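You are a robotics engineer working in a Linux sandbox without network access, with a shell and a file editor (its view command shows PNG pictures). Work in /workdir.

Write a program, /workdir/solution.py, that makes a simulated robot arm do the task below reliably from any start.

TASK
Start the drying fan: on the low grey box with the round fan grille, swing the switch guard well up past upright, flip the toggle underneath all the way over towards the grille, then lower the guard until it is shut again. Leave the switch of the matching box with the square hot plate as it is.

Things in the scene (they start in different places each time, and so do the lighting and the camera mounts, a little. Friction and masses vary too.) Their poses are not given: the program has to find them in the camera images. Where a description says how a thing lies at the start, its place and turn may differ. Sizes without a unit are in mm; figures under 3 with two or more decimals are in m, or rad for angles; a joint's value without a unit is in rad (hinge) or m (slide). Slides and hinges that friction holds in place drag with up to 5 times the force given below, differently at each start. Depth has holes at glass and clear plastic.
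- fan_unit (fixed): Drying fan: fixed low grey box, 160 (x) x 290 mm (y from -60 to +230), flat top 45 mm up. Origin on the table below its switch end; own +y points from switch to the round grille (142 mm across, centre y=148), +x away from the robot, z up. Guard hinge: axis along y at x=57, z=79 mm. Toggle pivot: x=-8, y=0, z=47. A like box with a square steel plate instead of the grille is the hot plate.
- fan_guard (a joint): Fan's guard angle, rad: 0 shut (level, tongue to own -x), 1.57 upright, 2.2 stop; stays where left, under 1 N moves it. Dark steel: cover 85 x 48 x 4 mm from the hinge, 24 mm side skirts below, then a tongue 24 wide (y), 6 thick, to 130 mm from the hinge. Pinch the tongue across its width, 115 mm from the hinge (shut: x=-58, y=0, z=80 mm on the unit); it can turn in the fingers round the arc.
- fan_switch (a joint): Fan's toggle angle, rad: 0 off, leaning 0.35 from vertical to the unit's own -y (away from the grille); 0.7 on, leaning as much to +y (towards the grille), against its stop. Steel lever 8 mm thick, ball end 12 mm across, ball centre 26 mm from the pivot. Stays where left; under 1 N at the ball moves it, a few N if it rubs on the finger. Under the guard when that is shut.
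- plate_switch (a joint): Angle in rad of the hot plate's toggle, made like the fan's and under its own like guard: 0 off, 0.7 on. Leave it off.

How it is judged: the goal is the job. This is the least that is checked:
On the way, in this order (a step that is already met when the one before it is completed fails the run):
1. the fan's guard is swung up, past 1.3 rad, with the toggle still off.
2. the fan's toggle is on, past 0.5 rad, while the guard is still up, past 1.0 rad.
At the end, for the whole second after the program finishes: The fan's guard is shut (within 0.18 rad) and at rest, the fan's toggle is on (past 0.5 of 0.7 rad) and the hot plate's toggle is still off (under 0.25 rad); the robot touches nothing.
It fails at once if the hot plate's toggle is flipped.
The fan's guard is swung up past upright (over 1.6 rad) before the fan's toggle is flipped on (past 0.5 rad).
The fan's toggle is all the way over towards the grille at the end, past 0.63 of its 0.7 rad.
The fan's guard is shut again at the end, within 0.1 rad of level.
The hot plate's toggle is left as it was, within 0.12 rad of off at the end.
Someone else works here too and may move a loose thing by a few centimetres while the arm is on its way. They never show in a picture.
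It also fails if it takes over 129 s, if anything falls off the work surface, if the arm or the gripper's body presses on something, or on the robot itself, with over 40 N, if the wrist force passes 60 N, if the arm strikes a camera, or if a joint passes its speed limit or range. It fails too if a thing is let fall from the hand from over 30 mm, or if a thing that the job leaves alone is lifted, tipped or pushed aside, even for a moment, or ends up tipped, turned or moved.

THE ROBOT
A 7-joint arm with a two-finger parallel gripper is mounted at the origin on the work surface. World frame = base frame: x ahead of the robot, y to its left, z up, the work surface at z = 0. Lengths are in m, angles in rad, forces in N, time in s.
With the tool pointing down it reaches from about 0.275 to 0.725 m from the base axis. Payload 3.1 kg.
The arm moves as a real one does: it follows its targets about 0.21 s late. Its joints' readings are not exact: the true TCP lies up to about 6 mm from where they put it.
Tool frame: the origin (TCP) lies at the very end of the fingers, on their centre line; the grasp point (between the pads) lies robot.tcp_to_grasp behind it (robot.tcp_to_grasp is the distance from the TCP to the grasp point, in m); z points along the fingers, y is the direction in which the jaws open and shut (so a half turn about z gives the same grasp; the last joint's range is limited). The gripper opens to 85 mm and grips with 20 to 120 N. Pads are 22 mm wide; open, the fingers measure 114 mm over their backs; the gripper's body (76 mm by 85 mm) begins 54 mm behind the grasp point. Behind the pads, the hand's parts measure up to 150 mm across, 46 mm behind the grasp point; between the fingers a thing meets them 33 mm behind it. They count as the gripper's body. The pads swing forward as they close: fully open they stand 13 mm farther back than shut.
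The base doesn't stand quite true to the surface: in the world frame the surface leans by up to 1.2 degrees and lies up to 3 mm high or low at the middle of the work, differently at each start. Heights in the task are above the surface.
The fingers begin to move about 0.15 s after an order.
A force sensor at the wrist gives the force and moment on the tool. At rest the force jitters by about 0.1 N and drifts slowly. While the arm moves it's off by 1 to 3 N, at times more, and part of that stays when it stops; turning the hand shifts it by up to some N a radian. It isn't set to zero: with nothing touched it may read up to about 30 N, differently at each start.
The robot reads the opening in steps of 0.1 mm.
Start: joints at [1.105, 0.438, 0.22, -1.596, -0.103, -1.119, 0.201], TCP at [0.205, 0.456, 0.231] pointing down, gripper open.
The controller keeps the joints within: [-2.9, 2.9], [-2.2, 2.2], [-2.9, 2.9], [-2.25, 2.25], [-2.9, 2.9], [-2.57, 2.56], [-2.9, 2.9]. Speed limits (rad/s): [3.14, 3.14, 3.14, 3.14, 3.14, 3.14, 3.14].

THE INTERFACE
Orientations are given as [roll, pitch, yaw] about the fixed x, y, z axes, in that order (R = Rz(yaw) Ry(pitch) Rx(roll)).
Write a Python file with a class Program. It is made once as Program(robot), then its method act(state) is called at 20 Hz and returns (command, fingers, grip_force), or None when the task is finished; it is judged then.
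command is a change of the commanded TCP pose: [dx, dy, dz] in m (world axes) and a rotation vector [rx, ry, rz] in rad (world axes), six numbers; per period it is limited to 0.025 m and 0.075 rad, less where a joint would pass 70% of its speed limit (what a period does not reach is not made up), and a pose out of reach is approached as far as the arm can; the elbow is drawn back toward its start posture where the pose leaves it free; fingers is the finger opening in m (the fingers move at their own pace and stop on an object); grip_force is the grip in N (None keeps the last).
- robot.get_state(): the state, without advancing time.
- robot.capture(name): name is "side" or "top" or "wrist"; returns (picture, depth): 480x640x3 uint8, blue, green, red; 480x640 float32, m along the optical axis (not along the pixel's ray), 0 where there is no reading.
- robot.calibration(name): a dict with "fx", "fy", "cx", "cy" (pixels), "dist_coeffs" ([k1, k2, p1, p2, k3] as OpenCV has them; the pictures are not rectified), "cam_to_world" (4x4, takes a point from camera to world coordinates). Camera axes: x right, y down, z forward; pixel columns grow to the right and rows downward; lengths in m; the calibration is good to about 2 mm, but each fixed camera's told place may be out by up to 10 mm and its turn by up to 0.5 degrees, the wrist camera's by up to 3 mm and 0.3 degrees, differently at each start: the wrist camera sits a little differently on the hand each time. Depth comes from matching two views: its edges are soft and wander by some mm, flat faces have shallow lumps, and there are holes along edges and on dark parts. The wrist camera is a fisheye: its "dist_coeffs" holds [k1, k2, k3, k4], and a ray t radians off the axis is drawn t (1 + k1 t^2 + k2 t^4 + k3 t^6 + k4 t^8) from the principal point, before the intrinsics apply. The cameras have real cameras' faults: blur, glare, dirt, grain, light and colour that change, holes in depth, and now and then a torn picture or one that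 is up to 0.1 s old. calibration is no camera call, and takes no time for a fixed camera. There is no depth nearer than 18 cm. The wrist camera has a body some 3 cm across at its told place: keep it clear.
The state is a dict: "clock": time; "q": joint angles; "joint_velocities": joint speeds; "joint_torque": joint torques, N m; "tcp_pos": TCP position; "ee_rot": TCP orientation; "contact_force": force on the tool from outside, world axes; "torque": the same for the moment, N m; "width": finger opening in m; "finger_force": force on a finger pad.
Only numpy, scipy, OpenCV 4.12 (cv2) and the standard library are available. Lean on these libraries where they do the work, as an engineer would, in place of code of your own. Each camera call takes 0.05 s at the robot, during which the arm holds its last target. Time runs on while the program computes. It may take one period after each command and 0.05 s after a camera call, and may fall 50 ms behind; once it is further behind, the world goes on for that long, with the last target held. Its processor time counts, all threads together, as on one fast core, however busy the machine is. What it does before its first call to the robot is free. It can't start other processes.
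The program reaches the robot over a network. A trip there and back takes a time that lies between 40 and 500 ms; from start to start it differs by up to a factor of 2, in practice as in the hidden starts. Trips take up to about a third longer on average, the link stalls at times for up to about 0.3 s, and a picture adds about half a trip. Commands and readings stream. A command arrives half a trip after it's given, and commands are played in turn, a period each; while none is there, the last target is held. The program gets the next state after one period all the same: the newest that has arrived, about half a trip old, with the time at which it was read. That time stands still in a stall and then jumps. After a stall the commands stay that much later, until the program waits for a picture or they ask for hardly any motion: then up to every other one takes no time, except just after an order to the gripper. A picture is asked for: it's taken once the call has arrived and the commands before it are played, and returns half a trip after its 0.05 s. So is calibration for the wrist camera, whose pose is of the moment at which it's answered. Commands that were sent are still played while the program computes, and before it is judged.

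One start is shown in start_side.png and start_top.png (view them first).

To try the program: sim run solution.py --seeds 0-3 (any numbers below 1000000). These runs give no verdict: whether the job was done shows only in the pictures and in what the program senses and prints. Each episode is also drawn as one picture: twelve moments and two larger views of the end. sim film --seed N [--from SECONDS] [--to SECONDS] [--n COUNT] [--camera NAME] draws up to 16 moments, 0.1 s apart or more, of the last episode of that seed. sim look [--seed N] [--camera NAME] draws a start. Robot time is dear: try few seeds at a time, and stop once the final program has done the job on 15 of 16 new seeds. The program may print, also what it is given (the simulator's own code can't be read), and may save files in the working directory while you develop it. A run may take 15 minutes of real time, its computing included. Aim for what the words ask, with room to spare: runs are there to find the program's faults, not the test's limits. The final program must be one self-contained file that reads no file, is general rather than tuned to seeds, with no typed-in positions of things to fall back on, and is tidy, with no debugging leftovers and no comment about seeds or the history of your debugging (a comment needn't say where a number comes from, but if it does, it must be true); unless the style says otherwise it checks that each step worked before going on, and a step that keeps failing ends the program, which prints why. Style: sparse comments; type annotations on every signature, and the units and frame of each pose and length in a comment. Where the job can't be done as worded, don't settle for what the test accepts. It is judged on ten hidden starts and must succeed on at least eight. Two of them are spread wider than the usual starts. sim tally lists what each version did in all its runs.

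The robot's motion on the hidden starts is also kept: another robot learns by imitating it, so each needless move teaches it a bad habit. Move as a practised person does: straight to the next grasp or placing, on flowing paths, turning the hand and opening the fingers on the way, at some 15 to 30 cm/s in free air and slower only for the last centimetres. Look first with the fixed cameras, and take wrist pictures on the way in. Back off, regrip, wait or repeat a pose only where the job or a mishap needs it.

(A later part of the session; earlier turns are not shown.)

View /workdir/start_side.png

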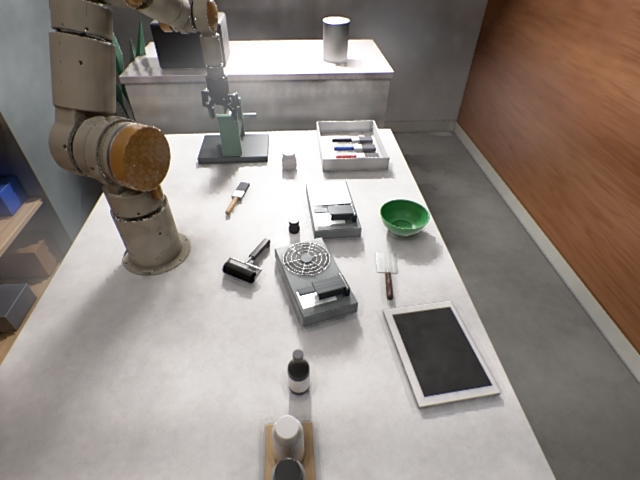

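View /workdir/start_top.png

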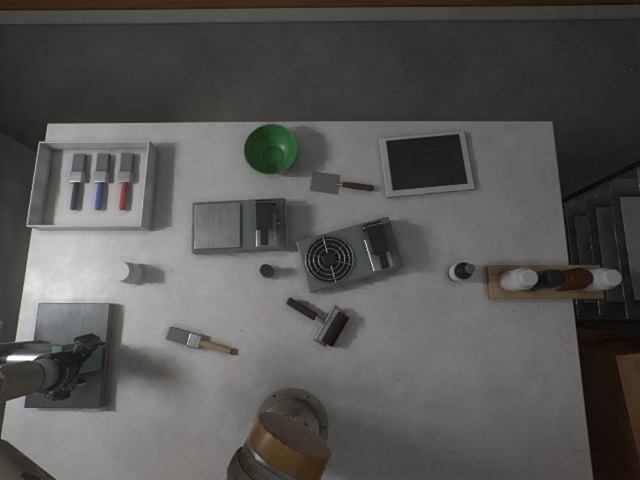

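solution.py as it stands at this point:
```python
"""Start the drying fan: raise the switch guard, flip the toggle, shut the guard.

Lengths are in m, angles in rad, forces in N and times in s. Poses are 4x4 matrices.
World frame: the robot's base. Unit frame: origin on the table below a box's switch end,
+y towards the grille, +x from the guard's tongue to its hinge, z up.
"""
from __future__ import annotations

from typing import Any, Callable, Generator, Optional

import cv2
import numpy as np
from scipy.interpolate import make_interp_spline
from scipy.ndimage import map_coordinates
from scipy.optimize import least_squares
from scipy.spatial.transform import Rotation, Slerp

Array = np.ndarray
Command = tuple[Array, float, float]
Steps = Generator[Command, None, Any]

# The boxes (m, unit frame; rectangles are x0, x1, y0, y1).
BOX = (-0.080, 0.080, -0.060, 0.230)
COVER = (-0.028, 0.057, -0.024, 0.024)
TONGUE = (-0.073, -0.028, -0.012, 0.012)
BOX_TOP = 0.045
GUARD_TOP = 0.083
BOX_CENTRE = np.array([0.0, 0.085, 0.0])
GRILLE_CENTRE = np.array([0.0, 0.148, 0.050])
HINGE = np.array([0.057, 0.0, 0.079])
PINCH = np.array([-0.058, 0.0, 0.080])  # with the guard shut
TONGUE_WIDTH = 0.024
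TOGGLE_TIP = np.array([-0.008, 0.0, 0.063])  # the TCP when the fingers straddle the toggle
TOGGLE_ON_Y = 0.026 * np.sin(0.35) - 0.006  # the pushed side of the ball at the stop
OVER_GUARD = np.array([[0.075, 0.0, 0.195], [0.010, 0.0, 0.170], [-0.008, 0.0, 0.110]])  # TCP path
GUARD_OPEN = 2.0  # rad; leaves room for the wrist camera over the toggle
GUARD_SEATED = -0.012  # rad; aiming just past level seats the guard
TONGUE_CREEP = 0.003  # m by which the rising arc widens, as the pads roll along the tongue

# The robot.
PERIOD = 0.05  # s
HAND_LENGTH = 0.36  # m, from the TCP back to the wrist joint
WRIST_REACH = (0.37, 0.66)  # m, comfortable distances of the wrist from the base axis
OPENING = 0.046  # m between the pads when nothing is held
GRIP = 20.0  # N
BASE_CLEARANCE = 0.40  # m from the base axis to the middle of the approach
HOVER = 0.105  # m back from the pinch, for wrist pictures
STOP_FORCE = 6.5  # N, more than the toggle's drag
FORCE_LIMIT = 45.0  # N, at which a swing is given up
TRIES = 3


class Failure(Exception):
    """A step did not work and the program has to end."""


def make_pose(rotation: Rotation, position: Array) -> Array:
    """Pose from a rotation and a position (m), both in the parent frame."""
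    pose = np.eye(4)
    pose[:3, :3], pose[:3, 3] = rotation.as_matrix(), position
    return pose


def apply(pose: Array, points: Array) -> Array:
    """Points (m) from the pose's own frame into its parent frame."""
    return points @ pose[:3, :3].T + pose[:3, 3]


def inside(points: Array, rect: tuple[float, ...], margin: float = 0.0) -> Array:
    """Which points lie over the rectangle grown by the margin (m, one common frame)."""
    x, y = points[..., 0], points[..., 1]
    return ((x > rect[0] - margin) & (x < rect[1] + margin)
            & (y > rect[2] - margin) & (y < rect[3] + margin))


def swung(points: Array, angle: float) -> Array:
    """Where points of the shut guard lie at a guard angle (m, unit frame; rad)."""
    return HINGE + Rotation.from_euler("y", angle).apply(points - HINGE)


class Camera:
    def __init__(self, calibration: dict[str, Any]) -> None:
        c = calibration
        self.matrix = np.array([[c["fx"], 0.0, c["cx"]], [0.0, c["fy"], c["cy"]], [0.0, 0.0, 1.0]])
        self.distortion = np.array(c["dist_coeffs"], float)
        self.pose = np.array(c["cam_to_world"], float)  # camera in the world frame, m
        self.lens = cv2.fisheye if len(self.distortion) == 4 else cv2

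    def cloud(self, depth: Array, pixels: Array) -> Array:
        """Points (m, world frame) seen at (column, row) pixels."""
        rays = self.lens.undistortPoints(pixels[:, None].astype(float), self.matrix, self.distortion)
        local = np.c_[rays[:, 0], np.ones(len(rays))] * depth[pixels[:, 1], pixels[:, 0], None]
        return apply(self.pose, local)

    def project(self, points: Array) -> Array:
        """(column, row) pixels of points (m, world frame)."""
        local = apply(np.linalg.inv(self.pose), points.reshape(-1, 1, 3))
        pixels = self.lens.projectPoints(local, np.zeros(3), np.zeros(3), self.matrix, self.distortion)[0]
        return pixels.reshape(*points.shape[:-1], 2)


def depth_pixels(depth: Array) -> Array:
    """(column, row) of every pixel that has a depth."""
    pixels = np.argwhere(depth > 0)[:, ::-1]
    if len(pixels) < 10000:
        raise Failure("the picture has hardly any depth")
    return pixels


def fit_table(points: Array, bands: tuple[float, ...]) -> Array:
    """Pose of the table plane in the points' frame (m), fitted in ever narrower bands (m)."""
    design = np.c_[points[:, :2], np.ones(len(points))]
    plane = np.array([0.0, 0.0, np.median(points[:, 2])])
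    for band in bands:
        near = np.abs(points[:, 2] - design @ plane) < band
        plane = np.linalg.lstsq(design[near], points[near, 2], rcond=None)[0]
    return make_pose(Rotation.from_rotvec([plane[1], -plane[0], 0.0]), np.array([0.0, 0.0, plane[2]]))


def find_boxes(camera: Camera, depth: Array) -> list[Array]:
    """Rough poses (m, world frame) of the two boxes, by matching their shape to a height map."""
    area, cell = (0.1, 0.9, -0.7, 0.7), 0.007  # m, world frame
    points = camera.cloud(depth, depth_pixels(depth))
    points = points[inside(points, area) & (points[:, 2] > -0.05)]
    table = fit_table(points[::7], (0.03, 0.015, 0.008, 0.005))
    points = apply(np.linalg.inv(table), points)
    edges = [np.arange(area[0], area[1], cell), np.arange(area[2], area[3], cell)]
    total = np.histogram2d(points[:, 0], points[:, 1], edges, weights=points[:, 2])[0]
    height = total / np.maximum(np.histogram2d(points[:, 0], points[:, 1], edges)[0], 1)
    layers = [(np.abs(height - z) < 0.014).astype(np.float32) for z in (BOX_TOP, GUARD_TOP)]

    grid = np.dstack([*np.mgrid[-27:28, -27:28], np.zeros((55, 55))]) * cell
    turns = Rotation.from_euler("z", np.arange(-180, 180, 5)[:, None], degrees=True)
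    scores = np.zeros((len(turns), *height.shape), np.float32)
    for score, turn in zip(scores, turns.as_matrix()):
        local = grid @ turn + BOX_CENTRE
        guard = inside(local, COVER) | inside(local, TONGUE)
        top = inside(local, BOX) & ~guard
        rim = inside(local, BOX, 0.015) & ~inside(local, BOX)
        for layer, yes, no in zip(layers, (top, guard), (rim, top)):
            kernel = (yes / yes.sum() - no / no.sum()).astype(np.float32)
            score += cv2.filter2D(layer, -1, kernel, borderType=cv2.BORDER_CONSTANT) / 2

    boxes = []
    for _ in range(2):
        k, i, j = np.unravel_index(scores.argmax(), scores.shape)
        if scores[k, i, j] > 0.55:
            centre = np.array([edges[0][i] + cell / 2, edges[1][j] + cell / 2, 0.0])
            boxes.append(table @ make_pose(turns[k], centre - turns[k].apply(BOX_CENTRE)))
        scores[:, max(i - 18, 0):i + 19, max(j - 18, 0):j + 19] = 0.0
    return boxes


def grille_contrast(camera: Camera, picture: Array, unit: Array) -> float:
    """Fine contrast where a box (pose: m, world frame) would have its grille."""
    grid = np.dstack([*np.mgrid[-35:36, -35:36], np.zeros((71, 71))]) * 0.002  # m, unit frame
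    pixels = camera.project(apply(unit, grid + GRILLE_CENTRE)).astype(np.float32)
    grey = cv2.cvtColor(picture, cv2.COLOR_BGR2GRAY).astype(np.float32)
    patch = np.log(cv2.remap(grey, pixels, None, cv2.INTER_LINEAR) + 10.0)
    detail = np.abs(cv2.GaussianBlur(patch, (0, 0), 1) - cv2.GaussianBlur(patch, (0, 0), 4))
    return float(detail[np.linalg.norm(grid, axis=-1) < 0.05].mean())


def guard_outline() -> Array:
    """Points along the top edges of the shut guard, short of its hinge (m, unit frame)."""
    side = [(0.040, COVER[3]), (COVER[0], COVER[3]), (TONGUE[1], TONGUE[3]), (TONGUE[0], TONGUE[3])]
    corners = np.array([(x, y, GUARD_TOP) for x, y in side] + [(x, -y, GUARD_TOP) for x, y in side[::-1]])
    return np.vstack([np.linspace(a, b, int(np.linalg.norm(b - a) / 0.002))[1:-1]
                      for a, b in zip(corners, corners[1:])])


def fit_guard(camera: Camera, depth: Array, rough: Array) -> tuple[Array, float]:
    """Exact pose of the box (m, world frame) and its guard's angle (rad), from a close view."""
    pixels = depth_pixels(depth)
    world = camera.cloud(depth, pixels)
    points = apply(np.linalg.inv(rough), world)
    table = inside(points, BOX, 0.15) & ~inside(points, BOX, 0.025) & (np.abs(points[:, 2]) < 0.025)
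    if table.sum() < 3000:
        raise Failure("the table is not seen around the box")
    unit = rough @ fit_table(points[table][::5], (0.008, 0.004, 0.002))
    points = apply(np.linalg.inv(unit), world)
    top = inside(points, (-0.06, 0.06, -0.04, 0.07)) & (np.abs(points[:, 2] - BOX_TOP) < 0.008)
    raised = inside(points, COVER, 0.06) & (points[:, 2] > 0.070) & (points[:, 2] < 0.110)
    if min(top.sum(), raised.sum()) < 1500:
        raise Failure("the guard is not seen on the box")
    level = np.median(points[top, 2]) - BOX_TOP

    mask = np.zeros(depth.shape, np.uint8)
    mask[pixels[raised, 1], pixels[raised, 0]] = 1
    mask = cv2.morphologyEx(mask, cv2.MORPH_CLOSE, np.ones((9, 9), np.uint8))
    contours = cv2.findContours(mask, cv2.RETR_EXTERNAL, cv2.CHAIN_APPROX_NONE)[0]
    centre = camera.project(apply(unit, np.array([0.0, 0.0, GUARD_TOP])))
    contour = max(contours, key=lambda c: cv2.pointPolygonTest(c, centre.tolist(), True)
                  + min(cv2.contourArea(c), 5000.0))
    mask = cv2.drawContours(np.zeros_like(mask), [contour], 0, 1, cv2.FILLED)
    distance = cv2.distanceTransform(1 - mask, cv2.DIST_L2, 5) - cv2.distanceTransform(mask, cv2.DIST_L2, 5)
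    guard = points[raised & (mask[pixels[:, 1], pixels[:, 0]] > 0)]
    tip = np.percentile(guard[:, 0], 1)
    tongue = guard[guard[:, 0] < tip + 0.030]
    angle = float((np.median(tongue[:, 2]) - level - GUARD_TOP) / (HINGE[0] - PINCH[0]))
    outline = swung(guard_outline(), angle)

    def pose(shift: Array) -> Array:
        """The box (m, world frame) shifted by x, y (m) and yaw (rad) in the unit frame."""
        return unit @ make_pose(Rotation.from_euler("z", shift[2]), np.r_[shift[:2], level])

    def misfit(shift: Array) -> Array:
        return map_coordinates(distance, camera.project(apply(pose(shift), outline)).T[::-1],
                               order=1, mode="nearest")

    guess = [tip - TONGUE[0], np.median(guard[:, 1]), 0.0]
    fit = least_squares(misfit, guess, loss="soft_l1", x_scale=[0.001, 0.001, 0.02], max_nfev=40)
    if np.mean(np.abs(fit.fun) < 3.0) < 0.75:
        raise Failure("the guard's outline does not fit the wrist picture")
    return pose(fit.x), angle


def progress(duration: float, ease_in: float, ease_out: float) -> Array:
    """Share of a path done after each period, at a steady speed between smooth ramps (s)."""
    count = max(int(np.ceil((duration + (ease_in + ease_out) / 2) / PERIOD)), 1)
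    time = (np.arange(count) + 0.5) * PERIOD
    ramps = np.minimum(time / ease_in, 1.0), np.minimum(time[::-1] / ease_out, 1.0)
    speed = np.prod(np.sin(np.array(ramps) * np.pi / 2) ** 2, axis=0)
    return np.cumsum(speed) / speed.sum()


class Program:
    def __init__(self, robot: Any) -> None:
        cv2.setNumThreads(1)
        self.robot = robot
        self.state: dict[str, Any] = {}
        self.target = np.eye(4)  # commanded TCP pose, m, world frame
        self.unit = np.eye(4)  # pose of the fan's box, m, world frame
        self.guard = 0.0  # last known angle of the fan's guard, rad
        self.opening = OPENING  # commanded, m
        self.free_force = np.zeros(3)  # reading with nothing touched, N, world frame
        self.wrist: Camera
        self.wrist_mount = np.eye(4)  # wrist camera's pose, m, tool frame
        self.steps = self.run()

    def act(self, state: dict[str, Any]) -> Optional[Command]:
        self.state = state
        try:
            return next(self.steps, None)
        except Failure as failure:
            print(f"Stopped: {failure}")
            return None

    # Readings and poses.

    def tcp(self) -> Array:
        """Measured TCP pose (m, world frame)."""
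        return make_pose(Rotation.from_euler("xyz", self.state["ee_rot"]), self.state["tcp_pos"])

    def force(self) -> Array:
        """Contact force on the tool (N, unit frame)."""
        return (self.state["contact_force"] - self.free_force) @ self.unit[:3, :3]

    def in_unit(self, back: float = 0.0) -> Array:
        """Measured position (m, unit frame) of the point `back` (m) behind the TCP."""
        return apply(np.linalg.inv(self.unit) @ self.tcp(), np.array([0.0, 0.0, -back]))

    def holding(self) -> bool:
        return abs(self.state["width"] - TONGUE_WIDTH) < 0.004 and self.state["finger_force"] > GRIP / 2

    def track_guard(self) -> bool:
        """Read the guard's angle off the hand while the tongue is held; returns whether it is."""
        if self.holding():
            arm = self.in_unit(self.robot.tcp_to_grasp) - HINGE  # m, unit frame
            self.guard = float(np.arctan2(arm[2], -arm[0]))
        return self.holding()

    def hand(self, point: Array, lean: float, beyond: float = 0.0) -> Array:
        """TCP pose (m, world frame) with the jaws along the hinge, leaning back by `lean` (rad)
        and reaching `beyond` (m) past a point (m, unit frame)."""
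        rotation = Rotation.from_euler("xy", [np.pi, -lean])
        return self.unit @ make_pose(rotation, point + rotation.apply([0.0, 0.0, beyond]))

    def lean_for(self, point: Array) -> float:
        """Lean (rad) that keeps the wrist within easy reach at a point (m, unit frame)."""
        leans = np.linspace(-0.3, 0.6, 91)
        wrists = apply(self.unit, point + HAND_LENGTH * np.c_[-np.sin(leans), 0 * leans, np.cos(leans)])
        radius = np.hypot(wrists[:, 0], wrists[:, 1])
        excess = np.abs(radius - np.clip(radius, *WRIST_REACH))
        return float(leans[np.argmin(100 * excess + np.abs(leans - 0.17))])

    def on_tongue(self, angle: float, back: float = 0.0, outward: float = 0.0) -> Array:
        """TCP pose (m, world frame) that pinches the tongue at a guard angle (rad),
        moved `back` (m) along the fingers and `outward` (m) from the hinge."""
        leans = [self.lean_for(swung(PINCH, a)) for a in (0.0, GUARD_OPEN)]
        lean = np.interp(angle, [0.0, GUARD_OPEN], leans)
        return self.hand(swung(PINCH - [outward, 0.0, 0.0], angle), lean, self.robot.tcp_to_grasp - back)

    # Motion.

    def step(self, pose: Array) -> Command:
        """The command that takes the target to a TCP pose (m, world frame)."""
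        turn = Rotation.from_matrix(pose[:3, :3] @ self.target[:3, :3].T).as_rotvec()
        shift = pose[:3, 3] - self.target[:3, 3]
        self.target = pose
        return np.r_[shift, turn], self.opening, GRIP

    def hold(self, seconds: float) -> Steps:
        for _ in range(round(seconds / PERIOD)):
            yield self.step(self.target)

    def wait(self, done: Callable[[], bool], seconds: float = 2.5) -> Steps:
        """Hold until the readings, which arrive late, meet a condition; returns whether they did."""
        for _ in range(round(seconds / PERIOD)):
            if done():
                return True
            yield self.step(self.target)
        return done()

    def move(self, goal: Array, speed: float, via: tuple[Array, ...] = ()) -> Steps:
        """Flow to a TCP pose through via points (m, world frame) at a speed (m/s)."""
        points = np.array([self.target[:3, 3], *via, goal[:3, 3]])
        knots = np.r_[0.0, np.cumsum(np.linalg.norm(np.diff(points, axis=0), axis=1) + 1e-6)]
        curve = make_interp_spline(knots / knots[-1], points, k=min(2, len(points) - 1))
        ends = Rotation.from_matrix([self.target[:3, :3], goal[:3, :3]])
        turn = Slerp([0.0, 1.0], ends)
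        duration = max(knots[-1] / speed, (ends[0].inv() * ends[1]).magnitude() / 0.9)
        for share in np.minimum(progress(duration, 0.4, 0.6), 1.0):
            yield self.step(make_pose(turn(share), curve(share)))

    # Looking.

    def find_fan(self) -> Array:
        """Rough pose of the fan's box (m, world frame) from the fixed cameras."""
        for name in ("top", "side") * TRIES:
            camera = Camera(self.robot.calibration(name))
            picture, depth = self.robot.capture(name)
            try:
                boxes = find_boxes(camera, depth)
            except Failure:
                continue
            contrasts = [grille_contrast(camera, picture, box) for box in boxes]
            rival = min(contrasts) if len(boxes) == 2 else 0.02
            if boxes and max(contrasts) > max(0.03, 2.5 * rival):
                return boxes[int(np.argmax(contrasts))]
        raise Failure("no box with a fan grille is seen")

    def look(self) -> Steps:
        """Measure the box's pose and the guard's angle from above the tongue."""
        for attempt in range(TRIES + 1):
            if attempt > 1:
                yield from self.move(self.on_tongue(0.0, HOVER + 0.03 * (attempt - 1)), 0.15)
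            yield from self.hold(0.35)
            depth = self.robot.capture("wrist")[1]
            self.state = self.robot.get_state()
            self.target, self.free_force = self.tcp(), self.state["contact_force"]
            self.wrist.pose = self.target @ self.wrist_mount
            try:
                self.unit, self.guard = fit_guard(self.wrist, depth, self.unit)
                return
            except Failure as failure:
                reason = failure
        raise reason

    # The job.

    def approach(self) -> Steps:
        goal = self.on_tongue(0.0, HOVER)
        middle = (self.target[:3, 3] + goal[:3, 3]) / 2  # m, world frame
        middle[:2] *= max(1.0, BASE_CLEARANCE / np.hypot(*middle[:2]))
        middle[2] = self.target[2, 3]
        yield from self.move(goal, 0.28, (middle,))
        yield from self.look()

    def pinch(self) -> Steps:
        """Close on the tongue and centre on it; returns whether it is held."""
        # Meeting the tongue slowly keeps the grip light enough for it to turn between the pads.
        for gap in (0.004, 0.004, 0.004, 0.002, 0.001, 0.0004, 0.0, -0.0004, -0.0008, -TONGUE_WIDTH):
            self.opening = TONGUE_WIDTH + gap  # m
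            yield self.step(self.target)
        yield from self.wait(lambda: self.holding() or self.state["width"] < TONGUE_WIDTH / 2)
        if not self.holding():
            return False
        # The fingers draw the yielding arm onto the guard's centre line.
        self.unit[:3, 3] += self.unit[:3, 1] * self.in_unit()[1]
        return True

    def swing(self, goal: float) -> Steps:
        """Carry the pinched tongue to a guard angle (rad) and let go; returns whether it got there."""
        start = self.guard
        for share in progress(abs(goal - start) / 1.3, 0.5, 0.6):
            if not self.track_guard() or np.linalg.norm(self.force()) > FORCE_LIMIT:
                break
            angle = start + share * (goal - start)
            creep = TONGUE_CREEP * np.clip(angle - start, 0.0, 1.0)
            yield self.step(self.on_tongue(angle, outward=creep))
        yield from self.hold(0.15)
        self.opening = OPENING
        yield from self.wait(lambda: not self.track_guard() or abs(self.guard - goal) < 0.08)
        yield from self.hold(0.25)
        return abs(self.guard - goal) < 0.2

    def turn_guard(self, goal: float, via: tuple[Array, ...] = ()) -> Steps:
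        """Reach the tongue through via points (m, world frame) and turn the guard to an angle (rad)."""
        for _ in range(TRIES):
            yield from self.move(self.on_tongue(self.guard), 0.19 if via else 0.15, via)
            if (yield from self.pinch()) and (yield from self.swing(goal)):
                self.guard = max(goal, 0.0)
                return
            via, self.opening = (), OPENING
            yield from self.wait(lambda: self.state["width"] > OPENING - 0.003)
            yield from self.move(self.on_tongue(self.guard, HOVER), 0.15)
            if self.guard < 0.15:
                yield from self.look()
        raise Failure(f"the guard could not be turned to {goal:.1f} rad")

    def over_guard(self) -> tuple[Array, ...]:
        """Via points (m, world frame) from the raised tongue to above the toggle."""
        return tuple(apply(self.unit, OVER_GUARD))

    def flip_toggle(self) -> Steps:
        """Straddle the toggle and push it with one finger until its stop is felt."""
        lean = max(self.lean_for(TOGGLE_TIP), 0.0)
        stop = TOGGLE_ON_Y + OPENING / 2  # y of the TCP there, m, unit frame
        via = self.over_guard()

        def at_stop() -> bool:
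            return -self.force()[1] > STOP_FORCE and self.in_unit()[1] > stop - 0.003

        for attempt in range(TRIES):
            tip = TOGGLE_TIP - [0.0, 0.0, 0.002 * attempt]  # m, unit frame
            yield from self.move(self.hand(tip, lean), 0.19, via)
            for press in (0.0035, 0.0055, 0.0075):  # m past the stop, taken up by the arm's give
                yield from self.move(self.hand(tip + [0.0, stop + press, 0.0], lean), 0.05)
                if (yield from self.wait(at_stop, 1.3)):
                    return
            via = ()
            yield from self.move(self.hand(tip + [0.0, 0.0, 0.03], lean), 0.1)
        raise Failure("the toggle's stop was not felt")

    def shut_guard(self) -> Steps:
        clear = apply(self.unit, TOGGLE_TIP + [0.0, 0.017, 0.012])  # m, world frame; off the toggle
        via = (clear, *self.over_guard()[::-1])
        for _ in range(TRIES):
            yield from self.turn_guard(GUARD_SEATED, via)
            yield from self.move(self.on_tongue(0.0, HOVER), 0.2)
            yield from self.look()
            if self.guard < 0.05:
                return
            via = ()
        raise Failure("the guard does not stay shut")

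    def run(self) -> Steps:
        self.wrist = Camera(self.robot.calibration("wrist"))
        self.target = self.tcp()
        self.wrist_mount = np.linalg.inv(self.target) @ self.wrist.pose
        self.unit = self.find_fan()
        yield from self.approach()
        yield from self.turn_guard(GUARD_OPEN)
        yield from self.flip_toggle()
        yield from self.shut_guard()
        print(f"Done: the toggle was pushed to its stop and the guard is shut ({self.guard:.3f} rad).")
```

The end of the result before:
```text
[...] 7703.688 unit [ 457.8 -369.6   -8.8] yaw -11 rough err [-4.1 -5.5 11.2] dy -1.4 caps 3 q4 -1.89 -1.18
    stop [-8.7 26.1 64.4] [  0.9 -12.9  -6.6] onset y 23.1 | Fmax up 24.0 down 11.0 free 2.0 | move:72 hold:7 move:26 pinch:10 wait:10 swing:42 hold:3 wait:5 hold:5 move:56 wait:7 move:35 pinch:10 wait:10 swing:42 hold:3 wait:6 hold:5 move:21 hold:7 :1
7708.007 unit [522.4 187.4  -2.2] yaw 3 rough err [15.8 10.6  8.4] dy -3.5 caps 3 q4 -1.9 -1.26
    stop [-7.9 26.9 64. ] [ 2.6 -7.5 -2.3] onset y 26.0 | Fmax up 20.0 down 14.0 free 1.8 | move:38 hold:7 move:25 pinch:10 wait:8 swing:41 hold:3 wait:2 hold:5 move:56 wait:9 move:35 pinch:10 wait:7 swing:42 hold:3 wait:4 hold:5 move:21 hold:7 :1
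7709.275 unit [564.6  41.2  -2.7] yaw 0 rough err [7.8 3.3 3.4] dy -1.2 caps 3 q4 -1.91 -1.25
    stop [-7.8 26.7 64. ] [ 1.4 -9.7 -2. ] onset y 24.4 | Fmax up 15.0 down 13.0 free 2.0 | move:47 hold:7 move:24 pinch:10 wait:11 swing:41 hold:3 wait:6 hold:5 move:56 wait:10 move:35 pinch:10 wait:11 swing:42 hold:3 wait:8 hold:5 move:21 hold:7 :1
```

```bash
cd /workdir; cat > end.py <<'E'
import pickle,sys,numpy as np
from scipy.spatial.transform import Rotation as R
np.set_printoptions(precision=1,suppress=True,linewidth=220)
for f in sys.argv[1:]:
  d=pickle.load(open(f,'rb')); L=d['log']; print(f)
  i0=[i for i,l in enumerate(L) if 'turn_guard' in l[0]][0]; f0=L[i0+1][1]['contact_force']
  it=[i for i,l in enumerate(L) if 'flip' in l[0]]; U=L[it[0]][3]; Ui=np.linalg.inv(U)
  j=[i for i,l in enumerate(L) if 'shut_guard/move' in l[0]][0]
  for i in list(range(it[-1]-8,it[-1]+12,1) if '701' in f else [])+list(range(j-10,j+22,2)):
    st=L[i][1]; g=(Ui@np.r_[st['tcp_pos']-R.from_euler('xyz',st['ee_rot']).apply([0,0,.0187]),1])[:3]
    print(f"{st['clock']:.2f}",g*1e3,(st['contact_force']-f0)@U[:3,:3],round(st['width']*1e3,1),round(st['finger_force']))
E
python3 end.py data/r_*7674.892.pkl data/r_*7675.160.pkl data/r_*7701.718.pkl
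```

```text
data/r_1799217674.892.pkl
18.40 [-52.3  -0.7 106.3] [-5.2 13.3  5.3] 23.7 21
18.50 [-54.7  -0.7  95.6] [-5.7 12.3  4.5] 23.7 21
18.60 [-55.8  -0.7  88.1] [-5.3 12.2  3.9] 23.7 21
18.71 [-56.2  -0.7  83.7] [-5.5 11.6  3.6] 23.7 21
18.81 [-56.3  -0.7  82. ] [-5.5 11.8  3.8] 23.7 20
18.89 [-56.3  -0.7  81.5] [-5.4 11.9  3.7] 23.7 20
19.01 [-55.2  -2.4  81.8] [0.7 0.  1.3] 30.8 0
19.11 [-56.5  -2.9  81.4] [-0.3 -0.1  0.4] 45.1 0
19.21 [-57.3  -2.   80.8] [-0.5  0.   0.3] 46.1 0
19.30 [-57.7  -1.2  80.3] [-0.1  0.1  0.6] 46.1 0
19.40 [-58.2  -0.7  80. ] [-0.1  0.3  0.7] 46.1 0
19.50 [-58.4  -0.4  80.3] [0.3 0.1 0.4] 46.1 0
19.60 [-61.6   0.3  81.8] [-1.1  0.7 -1.2] 46.1 0
19.71 [-63.    0.4  93.8] [-0.9  1.   0.7] 46.1 0
19.81 [-64.3   0.4 110.4] [-0.1  0.3  0.5] 46.1 0
19.91 [-66.8   0.7 128.4] [0.1 0.  1.1] 46.1 0
data/r_1799217675.160.pkl
19.57 [-51.2  -0.4 104.4] [-3.2  8.2  3.1] 23.7 20
19.68 [-53.3  -0.4  93.1] [-2.7  7.4  2.4] 23.7 20
19.78 [-54.   -0.4  87. ] [-2.6  6.6  1.9] 23.7 20
19.87 [-54.2  -0.4  84.4] [-2.5  7.3  2.2] 23.7 19
19.98 [-54.2  -0.4  82.9] [-2.9  7.   2.4] 23.7 19
20.08 [-54.3  -0.4  82.5] [-2.2  7.   2.7] 23.7 19
20.18 [-54.4  -2.   82.5] [ 0.8 -0.4  0.5] 34.4 0
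20.28 [-55.8  -2.2  81.7] [ 0.4  0.1 -0.2] 45.9 0
20.38 [-56.5  -1.6  81. ] [ 0.1  0.  -0.6] 46.1 0
20.48 [-57.1  -1.   80.4] [-0.2 -0.  -0.2] 46.1 0
20.57 [-57.6  -0.8  80.2] [ 0.3 -0.3 -0.1] 46.1 0
20.68 [-58.   -0.6  79.9] [ 0.  -0.1 -0.1] 46.1 0
20.78 [-58.1  -0.7  80. ] [ 0.  -0.2 -0.2] 46.1 0
20.88 [-58.4  -0.6  80.2] [ 0.3 -0.  -0.1] 46.1 0
20.98 [-61.1   0.   80.7] [ 0.1 -0.  -1.7] 46.1 0
21.08 [-62.5   0.3  91.4] [ 0.8 -0.  -1.5] 46.1 0
data/r_1799217701.718.pkl
12.79 [-11.3   5.8  83.1] [0.3 0.1 0.2] 46.1 0
12.84 [-11.4   8.   82.8] [-0.1 -0.3  0.1] 46.1 0
12.90 [-11.3   9.4  82.8] [-1.4 -5.6  5.9] 46.1 3
12.93 [-11.4  10.1  82.9] [-0.6 -7.5  6.6] 46.1 3
12.99 [-11.4  13.   82.3] [ 0.5 -5.2  4.9] 46.1 2
13.05 [-11.6  16.6  81.6] [-0.3 -3.8  3.8] 46.1 2
13.08 [-11.7  18.4  81.3] [ 0.3 -3.3  3.7] 46.1 2
13.13 [-11.9  21.1  80.8] [ 0.3 -3.1  3.2] 46.1 2
13.19 [-11.9  23.2  81.1] [ 0.8 -5.1  0.6] 46.1 3
13.24 [-11.9  24.5  81.3] [  2.3 -10.1  -3.9] 46.1 4
13.30 [-12.1  24.7  81.7] [  2.  -11.6  -4.1] 46.1 4
13.34 [-12.1  25.   81.8] [  2.4 -14.5  -6.4] 46.1 6
13.38 [-12.2  25.1  81.8] [  2.5 -15.5  -6.1] 46.1 6
13.44 [-12.2  25.2  81.9] [  2.9 -16.8  -7.7] 46.1 6
13.50 [-12.2  25.3  81.9] [  3.2 -17.4  -7.9] 46.1 7
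13.54 [-12.2  25.3  81.9] [  3.  -17.4  -6.7] 46.1 7
13.60 [-12.2  25.3  82. ] [  3.2 -17.8  -7.3] 46.1 7
13.65 [-12.2  25.3  82. ] [  2.9 -17.8  -7.5] 46.1 7
13.69 [-12.2  25.3  82. ] [  2.9 -17.8  -7.5] 46.1 7
13.75 [-12.2  25.3  82. ] [  3.  -17.6  -7.4] 46.1 7
18.19 [-49.9  -0.6 105.6] [-3.6  5.2  4.5] 23.7 21
18.30 [-52.   -0.6  94.6] [-3.8  5.1  3.7] 23.7 20
18.40 [-52.9  -0.7  88. ] [-3.5  5.1  3.4] 23.7 20
18.49 [-53.1  -0.7  84.7] [-3.6  4.4  3.4] 23.7 20
18.59 [-53.2  -0.7  83.2] [-4.1  4.7  3.3] 23.7 20
18.69 [-53.2  -0.7  82.7] [-3.6  4.8  3.7] 23.7 20
18.79 [-52.5  -1.5  82.7] [ 0.4 -0.4  0.4] 32.0 0
18.90 [-54.   -1.9  82.2] [-0.2 -0.3  0.2] 45.7 0
19.00 [-55.7  -1.4  81.3] [-0.1 -0.2 -0.1] 46.1 0
19.09 [-56.5  -1.1  80.9] [-0.1 -0.1  0.1] 46.1 0
19.19 [-56.9  -1.   80.7] [-0.2 -0.2 -0. ] 46.1 0
19.30 [-57.2  -0.9  80.7] [-0.1 -0.   0.3] 46.1 0
19.39 [-59.2  -0.1  80.7] [ 0.6 -0.1 -0.8] 46.1 0
19.49 [-61.8   0.8  88.2] [ 0.2 -0.   0. ] 46.1 0
19.59 [-64.3   1.3 103.1] [-0.4  0.8  0.1] 46.1 0
19.69 [-68.7   1.2 119.9] [-0.7  0.7  0.2] 46.1 0
```

```bash
cd /workdir; python3 - <<'E'
s=open('solution.py').read()
def rep(a,b):
    global s
    assert s.count(a)==1,a
    s=s.replace(a,b)
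rep("GUARD_SEATED = -0.012  # rad; aiming just past level seats the guard","GUARD_SEATED = -0.04  # rad; aiming past level makes up for the give of arm and pinch")
rep("if self.guard < 0.05:","if self.guard < 0.06:")
rep("inside(points, COVER, 0.06) & (points[:, 2] > 0.070) & (points[:, 2] < 0.110)","inside(points, (-0.12, 0.11, -0.065, 0.065)) & (points[:, 2] > 0.070) & (points[:, 2] < 0.115)")
rep('''    centre = camera.project(apply(unit, np.array([0.0, 0.0, GUARD_TOP])))
    contour = max(contours, key=lambda c: cv2.pointPolygonTest(c, centre.tolist(), True)
                  + min(cv2.contourArea(c), 5000.0))
    mask = cv2.drawContours(np.zeros_like(mask), [contour], 0, 1, cv2.FILLED)
''','''    mask = cv2.drawContours(np.zeros_like(mask), [max(contours, key=cv2.contourArea)], 0, 1, cv2.FILLED)
''')
rep('''        return abs(self.state["width"] - TONGUE_WIDTH) < 0.004 and self.state["finger_force"] > GRIP / 2''','''        return abs(self.state["width"] - TONGUE_WIDTH) < 0.004''')
rep('''        yield from self.wait(lambda: self.holding() or self.state["width"] < TONGUE_WIDTH / 2)
        if not self.holding():
''','''        yield from self.wait(lambda: self.state["finger_force"] > GRIP / 2 or self.state["width"] < 0.01)
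        if not self.holding():
''')
rep('''        yield from self.wait(lambda: not self.track_guard() or abs(self.guard - goal) < 0.08)
        yield from self.hold(0.25)
''','''        for command in self.hold(0.3):
            self.track_guard()
            yield command
        yield from self.wait(lambda: not self.track_guard() or abs(self.guard - goal) < 0.1)
''')
rep('''            yield from self.move(self.on_tongue(self.guard), 0.19 if via else 0.15, via)
''','''            lined_up = self.on_tongue(self.guard, 0.035)[:3, 3]  # m, world frame
            yield from self.move(self.on_tongue(self.guard), 0.18, via or (lined_up,))
''')
open('solution.py','w').write(s)
E
cat > t6.py <<'E'
import solution as S, pickle,glob,numpy as np,cv2
from scipy.spatial.transform import Rotation as R
np.set_printoptions(precision=1,suppress=True,linewidth=200)
ls=S.least_squares; last={}
def spy(*a,**k):
    last['f']=ls(*a,**k); return last['f']
S.least_squares=spy; rng=np.random.default_rng(0)
for f in sorted(glob.glob('data/r_*')):
    d=pickle.load(open(f,'rb')); n,(im,dep),st=[c for c in d['cap'] if c[0]=='wrist'][0]
    cal=[c for n,c in d['cal'] if n=='wrist'][0]; cam=S.Camera(cal)
    T=lambda s:S.make_pose(R.from_euler('xyz',s['ee_rot']),s['tcp_pos'])
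    if d['cal'][0][0]=='wrist': cam.pose=T(st)@np.linalg.inv(T(d['log'][0][1]))@cam.pose
    U,a=S.fit_guard(cam,dep,d['log'][2][3]); q=np.mean(np.abs(last['f'].fun)<3); E=[];bad=0
    for k in range(5):
        r=U@S.make_pose(R.from_rotvec(rng.uniform(-1,1,3)*[.015,.015,.1]),rng.uniform(-1,1,3)*[.028,.028,.018])
        h=cv2.GaussianBlur(rng.normal(size=dep.shape),(0,0),4); dd=np.where(h>np.quantile(h,.75),0,dep)
        try:
            V,b=S.fit_guard(cam,dd,r); E.append(np.r_[(np.linalg.inv(U)@V)[:3,3]*1e3,R.from_matrix((np.linalg.inv(U)@V)[:3,:3]).magnitude()*57,(b-a)*100])
        except S.Failure as e: bad+=1
    tc=[c for n,c in d['cal'] if n=='top'][0]; ti,td=d['cap'][0][1]; c=S.Camera(tc)
    print(f[-12:-4],f'inl {q:.2f} a {a:.3f} bright {im.mean():.0f}',np.abs(E).max(0) if E else None,'rejected',bad,[round(S.grille_contrast(c,ti,b),3) for b in S.find_boxes(c,td)])
E
python3 t6.py
```

```text
7125.696 inl 1.00 a 0.000 bright 18 [4.3 0.1 0.1 0.1 0.1] rejected 0 [0.088, 0.005]
7129.156 inl 1.00 a 0.071 bright 119 [0.4 0.1 0.  0.1 0.2] rejected 0 [0.147, 0.009]
7418.793 inl 1.00 a 0.006 bright 52 [0.3 0.2 0.2 0.2 0.1] rejected 1 [0.004, 0.094]
7419.227 inl 1.00 a 0.077 bright 19 [0.7 0.1 0.1 0.1 0.1] rejected 2 [0.076, 0.006]
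7422.166 inl 1.00 a 0.039 bright 126 [0.6 0.2 0.  0.2 0.1] rejected 1 [0.005, 0.127]
7422.966 inl 1.00 a 0.051 bright 115 [4.9 0.1 0.1 0.1 0.1] rejected 0 [0.015, 0.171]
7522.199 inl 1.00 a 0.077 bright 19 [2.6 0.2 0.1 0.1 0.3] rejected 0 [0.076, 0.006]
7605.513 inl 1.00 a 0.006 bright 52 [1.1 0.2 0.2 0.2 0.2] rejected 0 [0.004, 0.094]
7606.822 inl 1.00 a 0.077 bright 19 [0.9 0.2 0.1 0.2 0.2] rejected 0 [0.076, 0.006]
7666.784 inl 0.99 a 0.032 bright 119 [2.6 0.2 0.2 0.1 0.2] rejected 1 [0.01, 0.106]
7667.738 inl 1.00 a 0.008 bright 132 [2.6 0.2 0.1 0.2 0.1] rejected 0 [0.169, 0.01]
7674.892 inl 1.00 a 0.005 bright 89 [5.2 0.2 0.1 0.2 0.1] rejected 0 [0.008, 0.165]
7675.160 inl 1.00 a 0.053 bright 59 [0.6 0.1 0.1 0.1 0.1] rejected 0 [0.007, 0.148]
7701.718 inl 1.00 a 0.073 bright 140 [3.4 0.2 0.1 0.2 0.1] rejected 0 [0.012, 0.139]
7703.688 inl 1.00 a 0.047 bright 141 [0.2 0.2 0.1 0.2 0.1] rejected 0 [0.005, 0.103]
7708.007 inl 1.00 a 0.075 bright 124 [0.4 0.2 0.1 0.2 0.1] rejected 0 [0.011, 0.097]
7709.275 inl 1.00 a 0.065 bright 18 [0.2 0.3 0.1 0.3 0. ] rejected 0 [0.164, 0.007]
```

```bash
cd /workdir; python3 - <<'E'
s=open('solution.py').read()
def rep(a,b):
    global s
    assert s.count(a)==1,a
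    s=s.replace(a,b)
rep('''    points = apply(np.linalg.inv(rough), world)
''','''    points = apply(np.linalg.inv(rough), world)  # m, unit frame, as are the windows below
''')
rep('''from a close view."""''','''from a close view
    and the box's rough pose (m, world frame)."""''')
rep('''    def misfit(shift: Array) -> Array:
''','''    def misfit(shift: Array) -> Array:
        """Pixels between the outline of the shifted guard and the one seen."""
''')
rep('''    points = camera.cloud(depth, depth_pixels(depth))
''','''    points = camera.cloud(depth, depth_pixels(depth))  # m, world frame
''')
rep('''    points = apply(np.linalg.inv(table), points)
''','''    points = apply(np.linalg.inv(table), points)  # m, levelled to the table
''')
rep('''np.zeros((55, 55))]) * cell
''','''np.zeros((55, 55))]) * cell  # m, about a box's centre
''')
rep('''        goal = self.on_tongue(0.0, HOVER)
''','''        goal = self.on_tongue(0.0, HOVER)  # m, world frame
''')
rep('''        radius = np.hypot(wrists[:, 0], wrists[:, 1])
''','''        radius = np.hypot(wrists[:, 0], wrists[:, 1])  # m, world frame
''')
rep("np.clip(angle - start, 0.0, 1.0)\n","np.clip(angle - start, 0.0, 1.0)  # m\n")
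rep('''            self.opening = TONGUE_WIDTH + gap  # m
''','''            self.opening = TONGUE_WIDTH + gap  # m between the pads
''')
rep('''    def shut_guard(self) -> Steps:
''','''    def shut_guard(self) -> Steps:
        """Lower the guard, draw back and see that it is level."""
''')
rep('''    def approach(self) -> Steps:
''','''    def approach(self) -> Steps:
        """Swing round the base to above the tongue and look at it."""
''')
open('solution.py','w').write(s)
E
sed -n '1,58p;205,450p' solution.py; awk 'length>112' solution.py
```

```bash
cd /workdir; sim run solution.py --seeds 100-107
```

```text
"""Start the drying fan: raise the switch guard, flip the toggle, shut the guard.

Lengths are in m, angles in rad, forces in N and times in s. Poses are 4x4 matrices.
World frame: the robot's base. Unit frame: origin on the table below a box's switch end,
+y towards the grille, +x from the guard's tongue to its hinge, z up.
"""
from __future__ import annotations

from typing import Any, Callable, Generator, Optional

import cv2
import numpy as np
from scipy.interpolate import make_interp_spline
from scipy.ndimage import map_coordinates
from scipy.optimize import least_squares
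from scipy.spatial.transform import Rotation, Slerp

Array = np.ndarray
Command = tuple[Array, float, float]
Steps = Generator[Command, None, Any]

# The boxes (m, unit frame; rectangles are x0, x1, y0, y1).
BOX = (-0.080, 0.080, -0.060, 0.230)
COVER = (-0.028, 0.057, -0.024, 0.024)
TONGUE = (-0.073, -0.028, -0.012, 0.012)
BOX_TOP = 0.045
GUARD_TOP = 0.083
BOX_CENTRE = np.array([0.0, 0.085, 0.0])
GRILLE_CENTRE = np.array([0.0, 0.148, 0.050])
HINGE = np.array([0.057, 0.0, 0.079])
PINCH = np.array([-0.058, 0.0, 0.080])  # with the guard shut
TONGUE_WIDTH = 0.024
TOGGLE_TIP = np.array([-0.008, 0.0, 0.063])  # the TCP when the fingers straddle the toggle
TOGGLE_ON_Y = 0.026 * np.sin(0.35) - 0.006  # the pushed side of the ball at the stop
OVER_GUARD = np.array([[0.075, 0.0, 0.195], [0.010, 0.0, 0.170], [-0.008, 0.0, 0.110]])  # TCP path
GUARD_OPEN = 2.0  # rad; leaves room for the wrist camera over the toggle
GUARD_SEATED = -0.04  # rad; aiming past level makes up for the give of arm and pinch
TONGUE_CREEP = 0.003  # m by which the rising arc widens, as the pads roll along the tongue

# The robot.
PERIOD = 0.05  # s
HAND_LENGTH = 0.36  # m, from the TCP back to the wrist joint
WRIST_REACH = (0.37, 0.66)  # m, comfortable distances of the wrist from the base axis
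OPENING = 0.046  # m between the pads when nothing is held
GRIP = 20.0  # N
BASE_CLEARANCE = 0.40  # m from the base axis to the middle of the approach
HOVER = 0.105  # m back from the pinch, for wrist pictures
STOP_FORCE = 6.5  # N, more than the toggle's drag
FORCE_LIMIT = 45.0  # N, at which a swing is given up
TRIES = 3


class Failure(Exception):
    """A step did not work and the program has to end."""


def make_pose(rotation: Rotation, position: Array) -> Array:
    """Pose from a rotation and a position (m), both in the parent frame."""
    def misfit(shift: Array) -> Array:
        """Pixels between the outline of the shifted guard and the one seen."""
        return map_coordinates(distance, camera.project(apply(pose(shift), outline)).T[::-1],
                               order=1, mode="nearest")

    guess = [tip - TONGUE[0], np.median(guard[:, 1]), 0.0]
    fit = least_squares(misfit, guess, loss="soft_l1", x_scale=[0.001, 0.001, 0.02], max_nfev=40)
    if np.mean(np.abs(fit.fun) < 3.0) < 0.75:
        raise Failure("the guard's outline does not fit the wrist picture")
    return pose(fit.x), angle


def progress(duration: float, ease_in: float, ease_out: float) -> Array:
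    """Share of a path done after each period, at a steady speed between smooth ramps (s)."""
    count = max(int(np.ceil((duration + (ease_in + ease_out) / 2) / PERIOD)), 1)
    time = (np.arange(count) + 0.5) * PERIOD
    ramps = np.minimum(time / ease_in, 1.0), np.minimum(time[::-1] / ease_out, 1.0)
    speed = np.prod(np.sin(np.array(ramps) * np.pi / 2) ** 2, axis=0)
    return np.cumsum(speed) / speed.sum()


class Program:
    def __init__(self, robot: Any) -> None:
        cv2.setNumThreads(1)
        self.robot = robot
        self.state: dict[str, Any] = {}
        self.target = np.eye(4)  # commanded TCP pose, m, world frame
        self.unit = np.eye(4)  # pose of the fan's box, m, world frame
        self.guard = 0.0  # last known angle of the fan's guard, rad
        self.opening = OPENING  # commanded, m
        self.free_force = np.zeros(3)  # reading with nothing touched, N, world frame
        self.wrist: Camera
        self.wrist_mount = np.eye(4)  # wrist camera's pose, m, tool frame
        self.steps = self.run()

    def act(self, state: dict[str, Any]) -> Optional[Command]:
        self.state = state
        try:
            return next(self.steps, None)
        except Failure as failure:
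            print(f"Stopped: {failure}")
            return None

    # Readings and poses.

    def tcp(self) -> Array:
        """Measured TCP pose (m, world frame)."""
        return make_pose(Rotation.from_euler("xyz", self.state["ee_rot"]), self.state["tcp_pos"])

    def force(self) -> Array:
        """Contact force on the tool (N, unit frame)."""
        return (self.state["contact_force"] - self.free_force) @ self.unit[:3, :3]

    def in_unit(self, back: float = 0.0) -> Array:
        """Measured position (m, unit frame) of the point `back` (m) behind the TCP."""
        return apply(np.linalg.inv(self.unit) @ self.tcp(), np.array([0.0, 0.0, -back]))

    def holding(self) -> bool:
        return abs(self.state["width"] - TONGUE_WIDTH) < 0.004

    def track_guard(self) -> bool:
        """Read the guard's angle off the hand while the tongue is held; returns whether it is."""
        if self.holding():
            arm = self.in_unit(self.robot.tcp_to_grasp) - HINGE  # m, unit frame
            self.guard = float(np.arctan2(arm[2], -arm[0]))
        return self.holding()

    def hand(self, point: Array, lean: float, beyond: float = 0.0) -> Array:
        """TCP pose (m, world frame) with the jaws along the hinge, leaning back by `lean` (rad)
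        and reaching `beyond` (m) past a point (m, unit frame)."""
        rotation = Rotation.from_euler("xy", [np.pi, -lean])
        return self.unit @ make_pose(rotation, point + rotation.apply([0.0, 0.0, beyond]))

    def lean_for(self, point: Array) -> float:
        """Lean (rad) that keeps the wrist within easy reach at a point (m, unit frame)."""
        leans = np.linspace(-0.3, 0.6, 91)
        wrists = apply(self.unit, point + HAND_LENGTH * np.c_[-np.sin(leans), 0 * leans, np.cos(leans)])
        radius = np.hypot(wrists[:, 0], wrists[:, 1])  # m, world frame
        excess = np.abs(radius - np.clip(radius, *WRIST_REACH))
        return float(leans[np.argmin(100 * excess + np.abs(leans - 0.17))])

    def on_tongue(self, angle: float, back: float = 0.0, outward: float = 0.0) -> Array:
        """TCP pose (m, world frame) that pinches the tongue at a guard angle (rad),
        moved `back` (m) along the fingers and `outward` (m) from the hinge."""
        leans = [self.lean_for(swung(PINCH, a)) for a in (0.0, GUARD_OPEN)]
        lean = np.interp(angle, [0.0, GUARD_OPEN], leans)
        return self.hand(swung(PINCH - [outward, 0.0, 0.0], angle), lean, self.robot.tcp_to_grasp - back)

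    # Motion.

    def step(self, pose: Array) -> Command:
        """The command that takes the target to a TCP pose (m, world frame)."""
        turn = Rotation.from_matrix(pose[:3, :3] @ self.target[:3, :3].T).as_rotvec()
        shift = pose[:3, 3] - self.target[:3, 3]
        self.target = pose
        return np.r_[shift, turn], self.opening, GRIP

    def hold(self, seconds: float) -> Steps:
        for _ in range(round(seconds / PERIOD)):
            yield self.step(self.target)

    def wait(self, done: Callable[[], bool], seconds: float = 2.5) -> Steps:
        """Hold until the readings, which arrive late, meet a condition; returns whether they did."""
        for _ in range(round(seconds / PERIOD)):
            if done():
                return True
            yield self.step(self.target)
        return done()

    def move(self, goal: Array, speed: float, via: tuple[Array, ...] = ()) -> Steps:
        """Flow to a TCP pose through via points (m, world frame) at a speed (m/s)."""
        points = np.array([self.target[:3, 3], *via, goal[:3, 3]])
        knots = np.r_[0.0, np.cumsum(np.linalg.norm(np.diff(points, axis=0), axis=1) + 1e-6)]
        curve = make_interp_spline(knots / knots[-1], points, k=min(2, len(points) - 1))
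        ends = Rotation.from_matrix([self.target[:3, :3], goal[:3, :3]])
        turn = Slerp([0.0, 1.0], ends)
        duration = max(knots[-1] / speed, (ends[0].inv() * ends[1]).magnitude() / 0.9)
        for share in np.minimum(progress(duration, 0.4, 0.6), 1.0):
            yield self.step(make_pose(turn(share), curve(share)))

    # Looking.

    def find_fan(self) -> Array:
        """Rough pose of the fan's box (m, world frame) from the fixed cameras."""
        for name in ("top", "side") * TRIES:
            camera = Camera(self.robot.calibration(name))
            picture, depth = self.robot.capture(name)
            try:
                boxes = find_boxes(camera, depth)
            except Failure:
                continue
            contrasts = [grille_contrast(camera, picture, box) for box in boxes]
            rival = min(contrasts) if len(boxes) == 2 else 0.02
            if boxes and max(contrasts) > max(0.03, 2.5 * rival):
                return boxes[int(np.argmax(contrasts))]
        raise Failure("no box with a fan grille is seen")

    def look(self) -> Steps:
        """Measure the box's pose and the guard's angle from above the tongue."""
        for attempt in range(TRIES + 1):
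            if attempt > 1:
                yield from self.move(self.on_tongue(0.0, HOVER + 0.03 * (attempt - 1)), 0.15)
            yield from self.hold(0.35)
            depth = self.robot.capture("wrist")[1]
            self.state = self.robot.get_state()
            self.target, self.free_force = self.tcp(), self.state["contact_force"]
            self.wrist.pose = self.target @ self.wrist_mount
            try:
                self.unit, self.guard = fit_guard(self.wrist, depth, self.unit)
                return
            except Failure as failure:
                reason = failure
        raise reason

    # The job.

    def approach(self) -> Steps:
        """Swing round the base to above the tongue and look at it."""
        goal = self.on_tongue(0.0, HOVER)  # m, world frame
        middle = (self.target[:3, 3] + goal[:3, 3]) / 2  # m, world frame
        middle[:2] *= max(1.0, BASE_CLEARANCE / np.hypot(*middle[:2]))
        middle[2] = self.target[2, 3]
        yield from self.move(goal, 0.28, (middle,))
        yield from self.look()

    def pinch(self) -> Steps:
        """Close on the tongue and centre on it; returns whether it is held."""
        # Meeting the tongue slowly keeps the grip light enough for it to turn between the pads.
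        for gap in (0.004, 0.004, 0.004, 0.002, 0.001, 0.0004, 0.0, -0.0004, -0.0008, -TONGUE_WIDTH):
            self.opening = TONGUE_WIDTH + gap  # m between the pads
            yield self.step(self.target)
        yield from self.wait(lambda: self.state["finger_force"] > GRIP / 2 or self.state["width"] < 0.01)
        if not self.holding():
            return False
        # The fingers draw the yielding arm onto the guard's centre line.
        self.unit[:3, 3] += self.unit[:3, 1] * self.in_unit()[1]
        return True

    def swing(self, goal: float) -> Steps:
        """Carry the pinched tongue to a guard angle (rad) and let go; returns whether it got there."""
        start = self.guard
        for share in progress(abs(goal - start) / 1.3, 0.5, 0.6):
            if not self.track_guard() or np.linalg.norm(self.force()) > FORCE_LIMIT:
                break
            angle = start + share * (goal - start)
            creep = TONGUE_CREEP * np.clip(angle - start, 0.0, 1.0)  # m
            yield self.step(self.on_tongue(angle, outward=creep))
        yield from self.hold(0.15)
        self.opening = OPENING
        for command in self.hold(0.3):
            self.track_guard()
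            yield command
        yield from self.wait(lambda: not self.track_guard() or abs(self.guard - goal) < 0.1)
        return abs(self.guard - goal) < 0.2

    def turn_guard(self, goal: float, via: tuple[Array, ...] = ()) -> Steps:
        """Reach the tongue through via points (m, world frame) and turn the guard to an angle (rad)."""
        for _ in range(TRIES):
            lined_up = self.on_tongue(self.guard, 0.035)[:3, 3]  # m, world frame
            yield from self.move(self.on_tongue(self.guard), 0.18, via or (lined_up,))
            if (yield from self.pinch()) and (yield from self.swing(goal)):
                self.guard = max(goal, 0.0)
                return
            via, self.opening = (), OPENING
            yield from self.wait(lambda: self.state["width"] > OPENING - 0.003)
            yield from self.move(self.on_tongue(self.guard, HOVER), 0.15)
            if self.guard < 0.15:
                yield from self.look()
        raise Failure(f"the guard could not be turned to {goal:.1f} rad")

    def over_guard(self) -> tuple[Array, ...]:
        """Via points (m, world frame) from the raised tongue to above the toggle."""
        return tuple(apply(self.unit, OVER_GUARD))

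    def flip_toggle(self) -> Steps:
        """Straddle the toggle and push it with one finger until its stop is felt."""
        lean = max(self.lean_for(TOGGLE_TIP), 0.0)
        stop = TOGGLE_ON_Y + OPENING / 2  # y of the TCP there, m, unit frame
        via = self.over_guard()

        def at_stop() -> bool:
            return -self.force()[1] > STOP_FORCE and self.in_unit()[1] > stop - 0.003

        for attempt in range(TRIES):
            tip = TOGGLE_TIP - [0.0, 0.0, 0.002 * attempt]  # m, unit frame
            yield from self.move(self.hand(tip, lean), 0.19, via)
            for press in (0.0035, 0.0055, 0.0075):  # m past the stop, taken up by the arm's give
                yield from self.move(self.hand(tip + [0.0, stop + press, 0.0], lean), 0.05)
                if (yield from self.wait(at_stop, 1.3)):
                    return
            via = ()
            yield from self.move(self.hand(tip + [0.0, 0.0, 0.03], lean), 0.1)
        raise Failure("the toggle's stop was not felt")

    def shut_guard(self) -> Steps:
        """Lower the guard, draw back and see that it is level."""
        clear = apply(self.unit, TOGGLE_TIP + [0.0, 0.017, 0.012])  # m, world frame; off the toggle
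        via = (clear, *self.over_guard()[::-1])
        for _ in range(TRIES):
            yield from self.turn_guard(GUARD_SEATED, via)
            yield from self.move(self.on_tongue(0.0, HOVER), 0.2)
            yield from self.look()
            if self.guard < 0.06:
                return
            via = ()
        raise Failure("the guard does not stay shut")
```

```text
seed 100: ran (21.49 s, 0.16 s of it while the program computed)
  peaks (forces smoothed over 0.04 s; joint_speed as a share of its limit): {'wrist_N': 23.9, 'joint_speed': 0.25}
  printed:
    Done: the toggle was pushed to its stop and the guard is shut (-0.002 rad).
seed 101: ran (21.23 s, 0.23 s of it while the program computed)
  peaks (forces smoothed over 0.04 s; joint_speed as a share of its limit): {'wrist_N': 22.75, 'joint_speed': 0.22}
  printed:
    Done: the toggle was pushed to its stop and the guard is shut (0.023 rad).
seed 102: ran (22.04 s, 0.14 s of it while the program computed)
  peaks (forces smoothed over 0.04 s; joint_speed as a share of its limit): {'wrist_N': 45.25, 'joint_speed': 0.24}
  printed:
    Done: the toggle was pushed to its stop and the guard is shut (-0.003 rad).
seed 103: ran (21.96 s, 0.09 s of it while the program computed)
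  peaks (forces smoothed over 0.04 s; joint_speed as a share of its limit): {'wrist_N': 30.02, 'joint_speed': 0.21}
  printed:
    Done: the toggle was pushed to its stop and the guard is shut (0.019 rad).
seed 104: ran (23.25 s, 0.29 s of it while the program computed)
  peaks (forces smoothed over 0.04 s; joint_speed as a share of its limit): {'wrist_N': 14.26, 'joint_speed': 0.25}
  printed:
    Done: the toggle was pushed to its stop and the guard is shut (0.030 rad).
seed 105: ran (22.02 s, 0.21 s of it while the program computed)
  peaks (forces smoothed over 0.04 s; joint_speed as a share of its limit): {'wrist_N': 30.54, 'joint_speed': 0.23}
  printed:
    Done: the toggle was pushed to its stop and the guard is shut (0.009 rad).
seed 106: ran (22.47 s, 0.27 s of it while the program computed)
  peaks (forces smoothed over 0.04 s; joint_speed as a share of its limit): {'wrist_N': 36.21, 'joint_speed': 0.24}
  printed:
    Done: the toggle was pushed to its stop and the guard is shut (0.018 rad).
seed 107: ran (21.42 s, 0.22 s of it while the program computed)
  peaks (forces smoothed over 0.04 s; joint_speed as a share of its limit): {'wrist_N': 16.37, 'joint_speed': 0.25}
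  printed:
    Done: the toggle was pushed to its stop and the guard is shut (0.013 rad).
seed 100 drawn, picture: /workdir/pics/film_35_100.png
seed 101 drawn, picture: /workdir/pics/film_35_101.png
seed 102 drawn, picture: /workdir/pics/film_35_102.png
seed 103 drawn, picture: /workdir/pics/film_35_103.png
seed 104 drawn, picture: /workdir/pics/film_35_104.png
seed 105 drawn, picture: /workdir/pics/film_35_105.png
seed 106 drawn, picture: /workdir/pics/film_35_106.png
seed 107 drawn, picture: /workdir/pics/film_35_107.png
8 run
```

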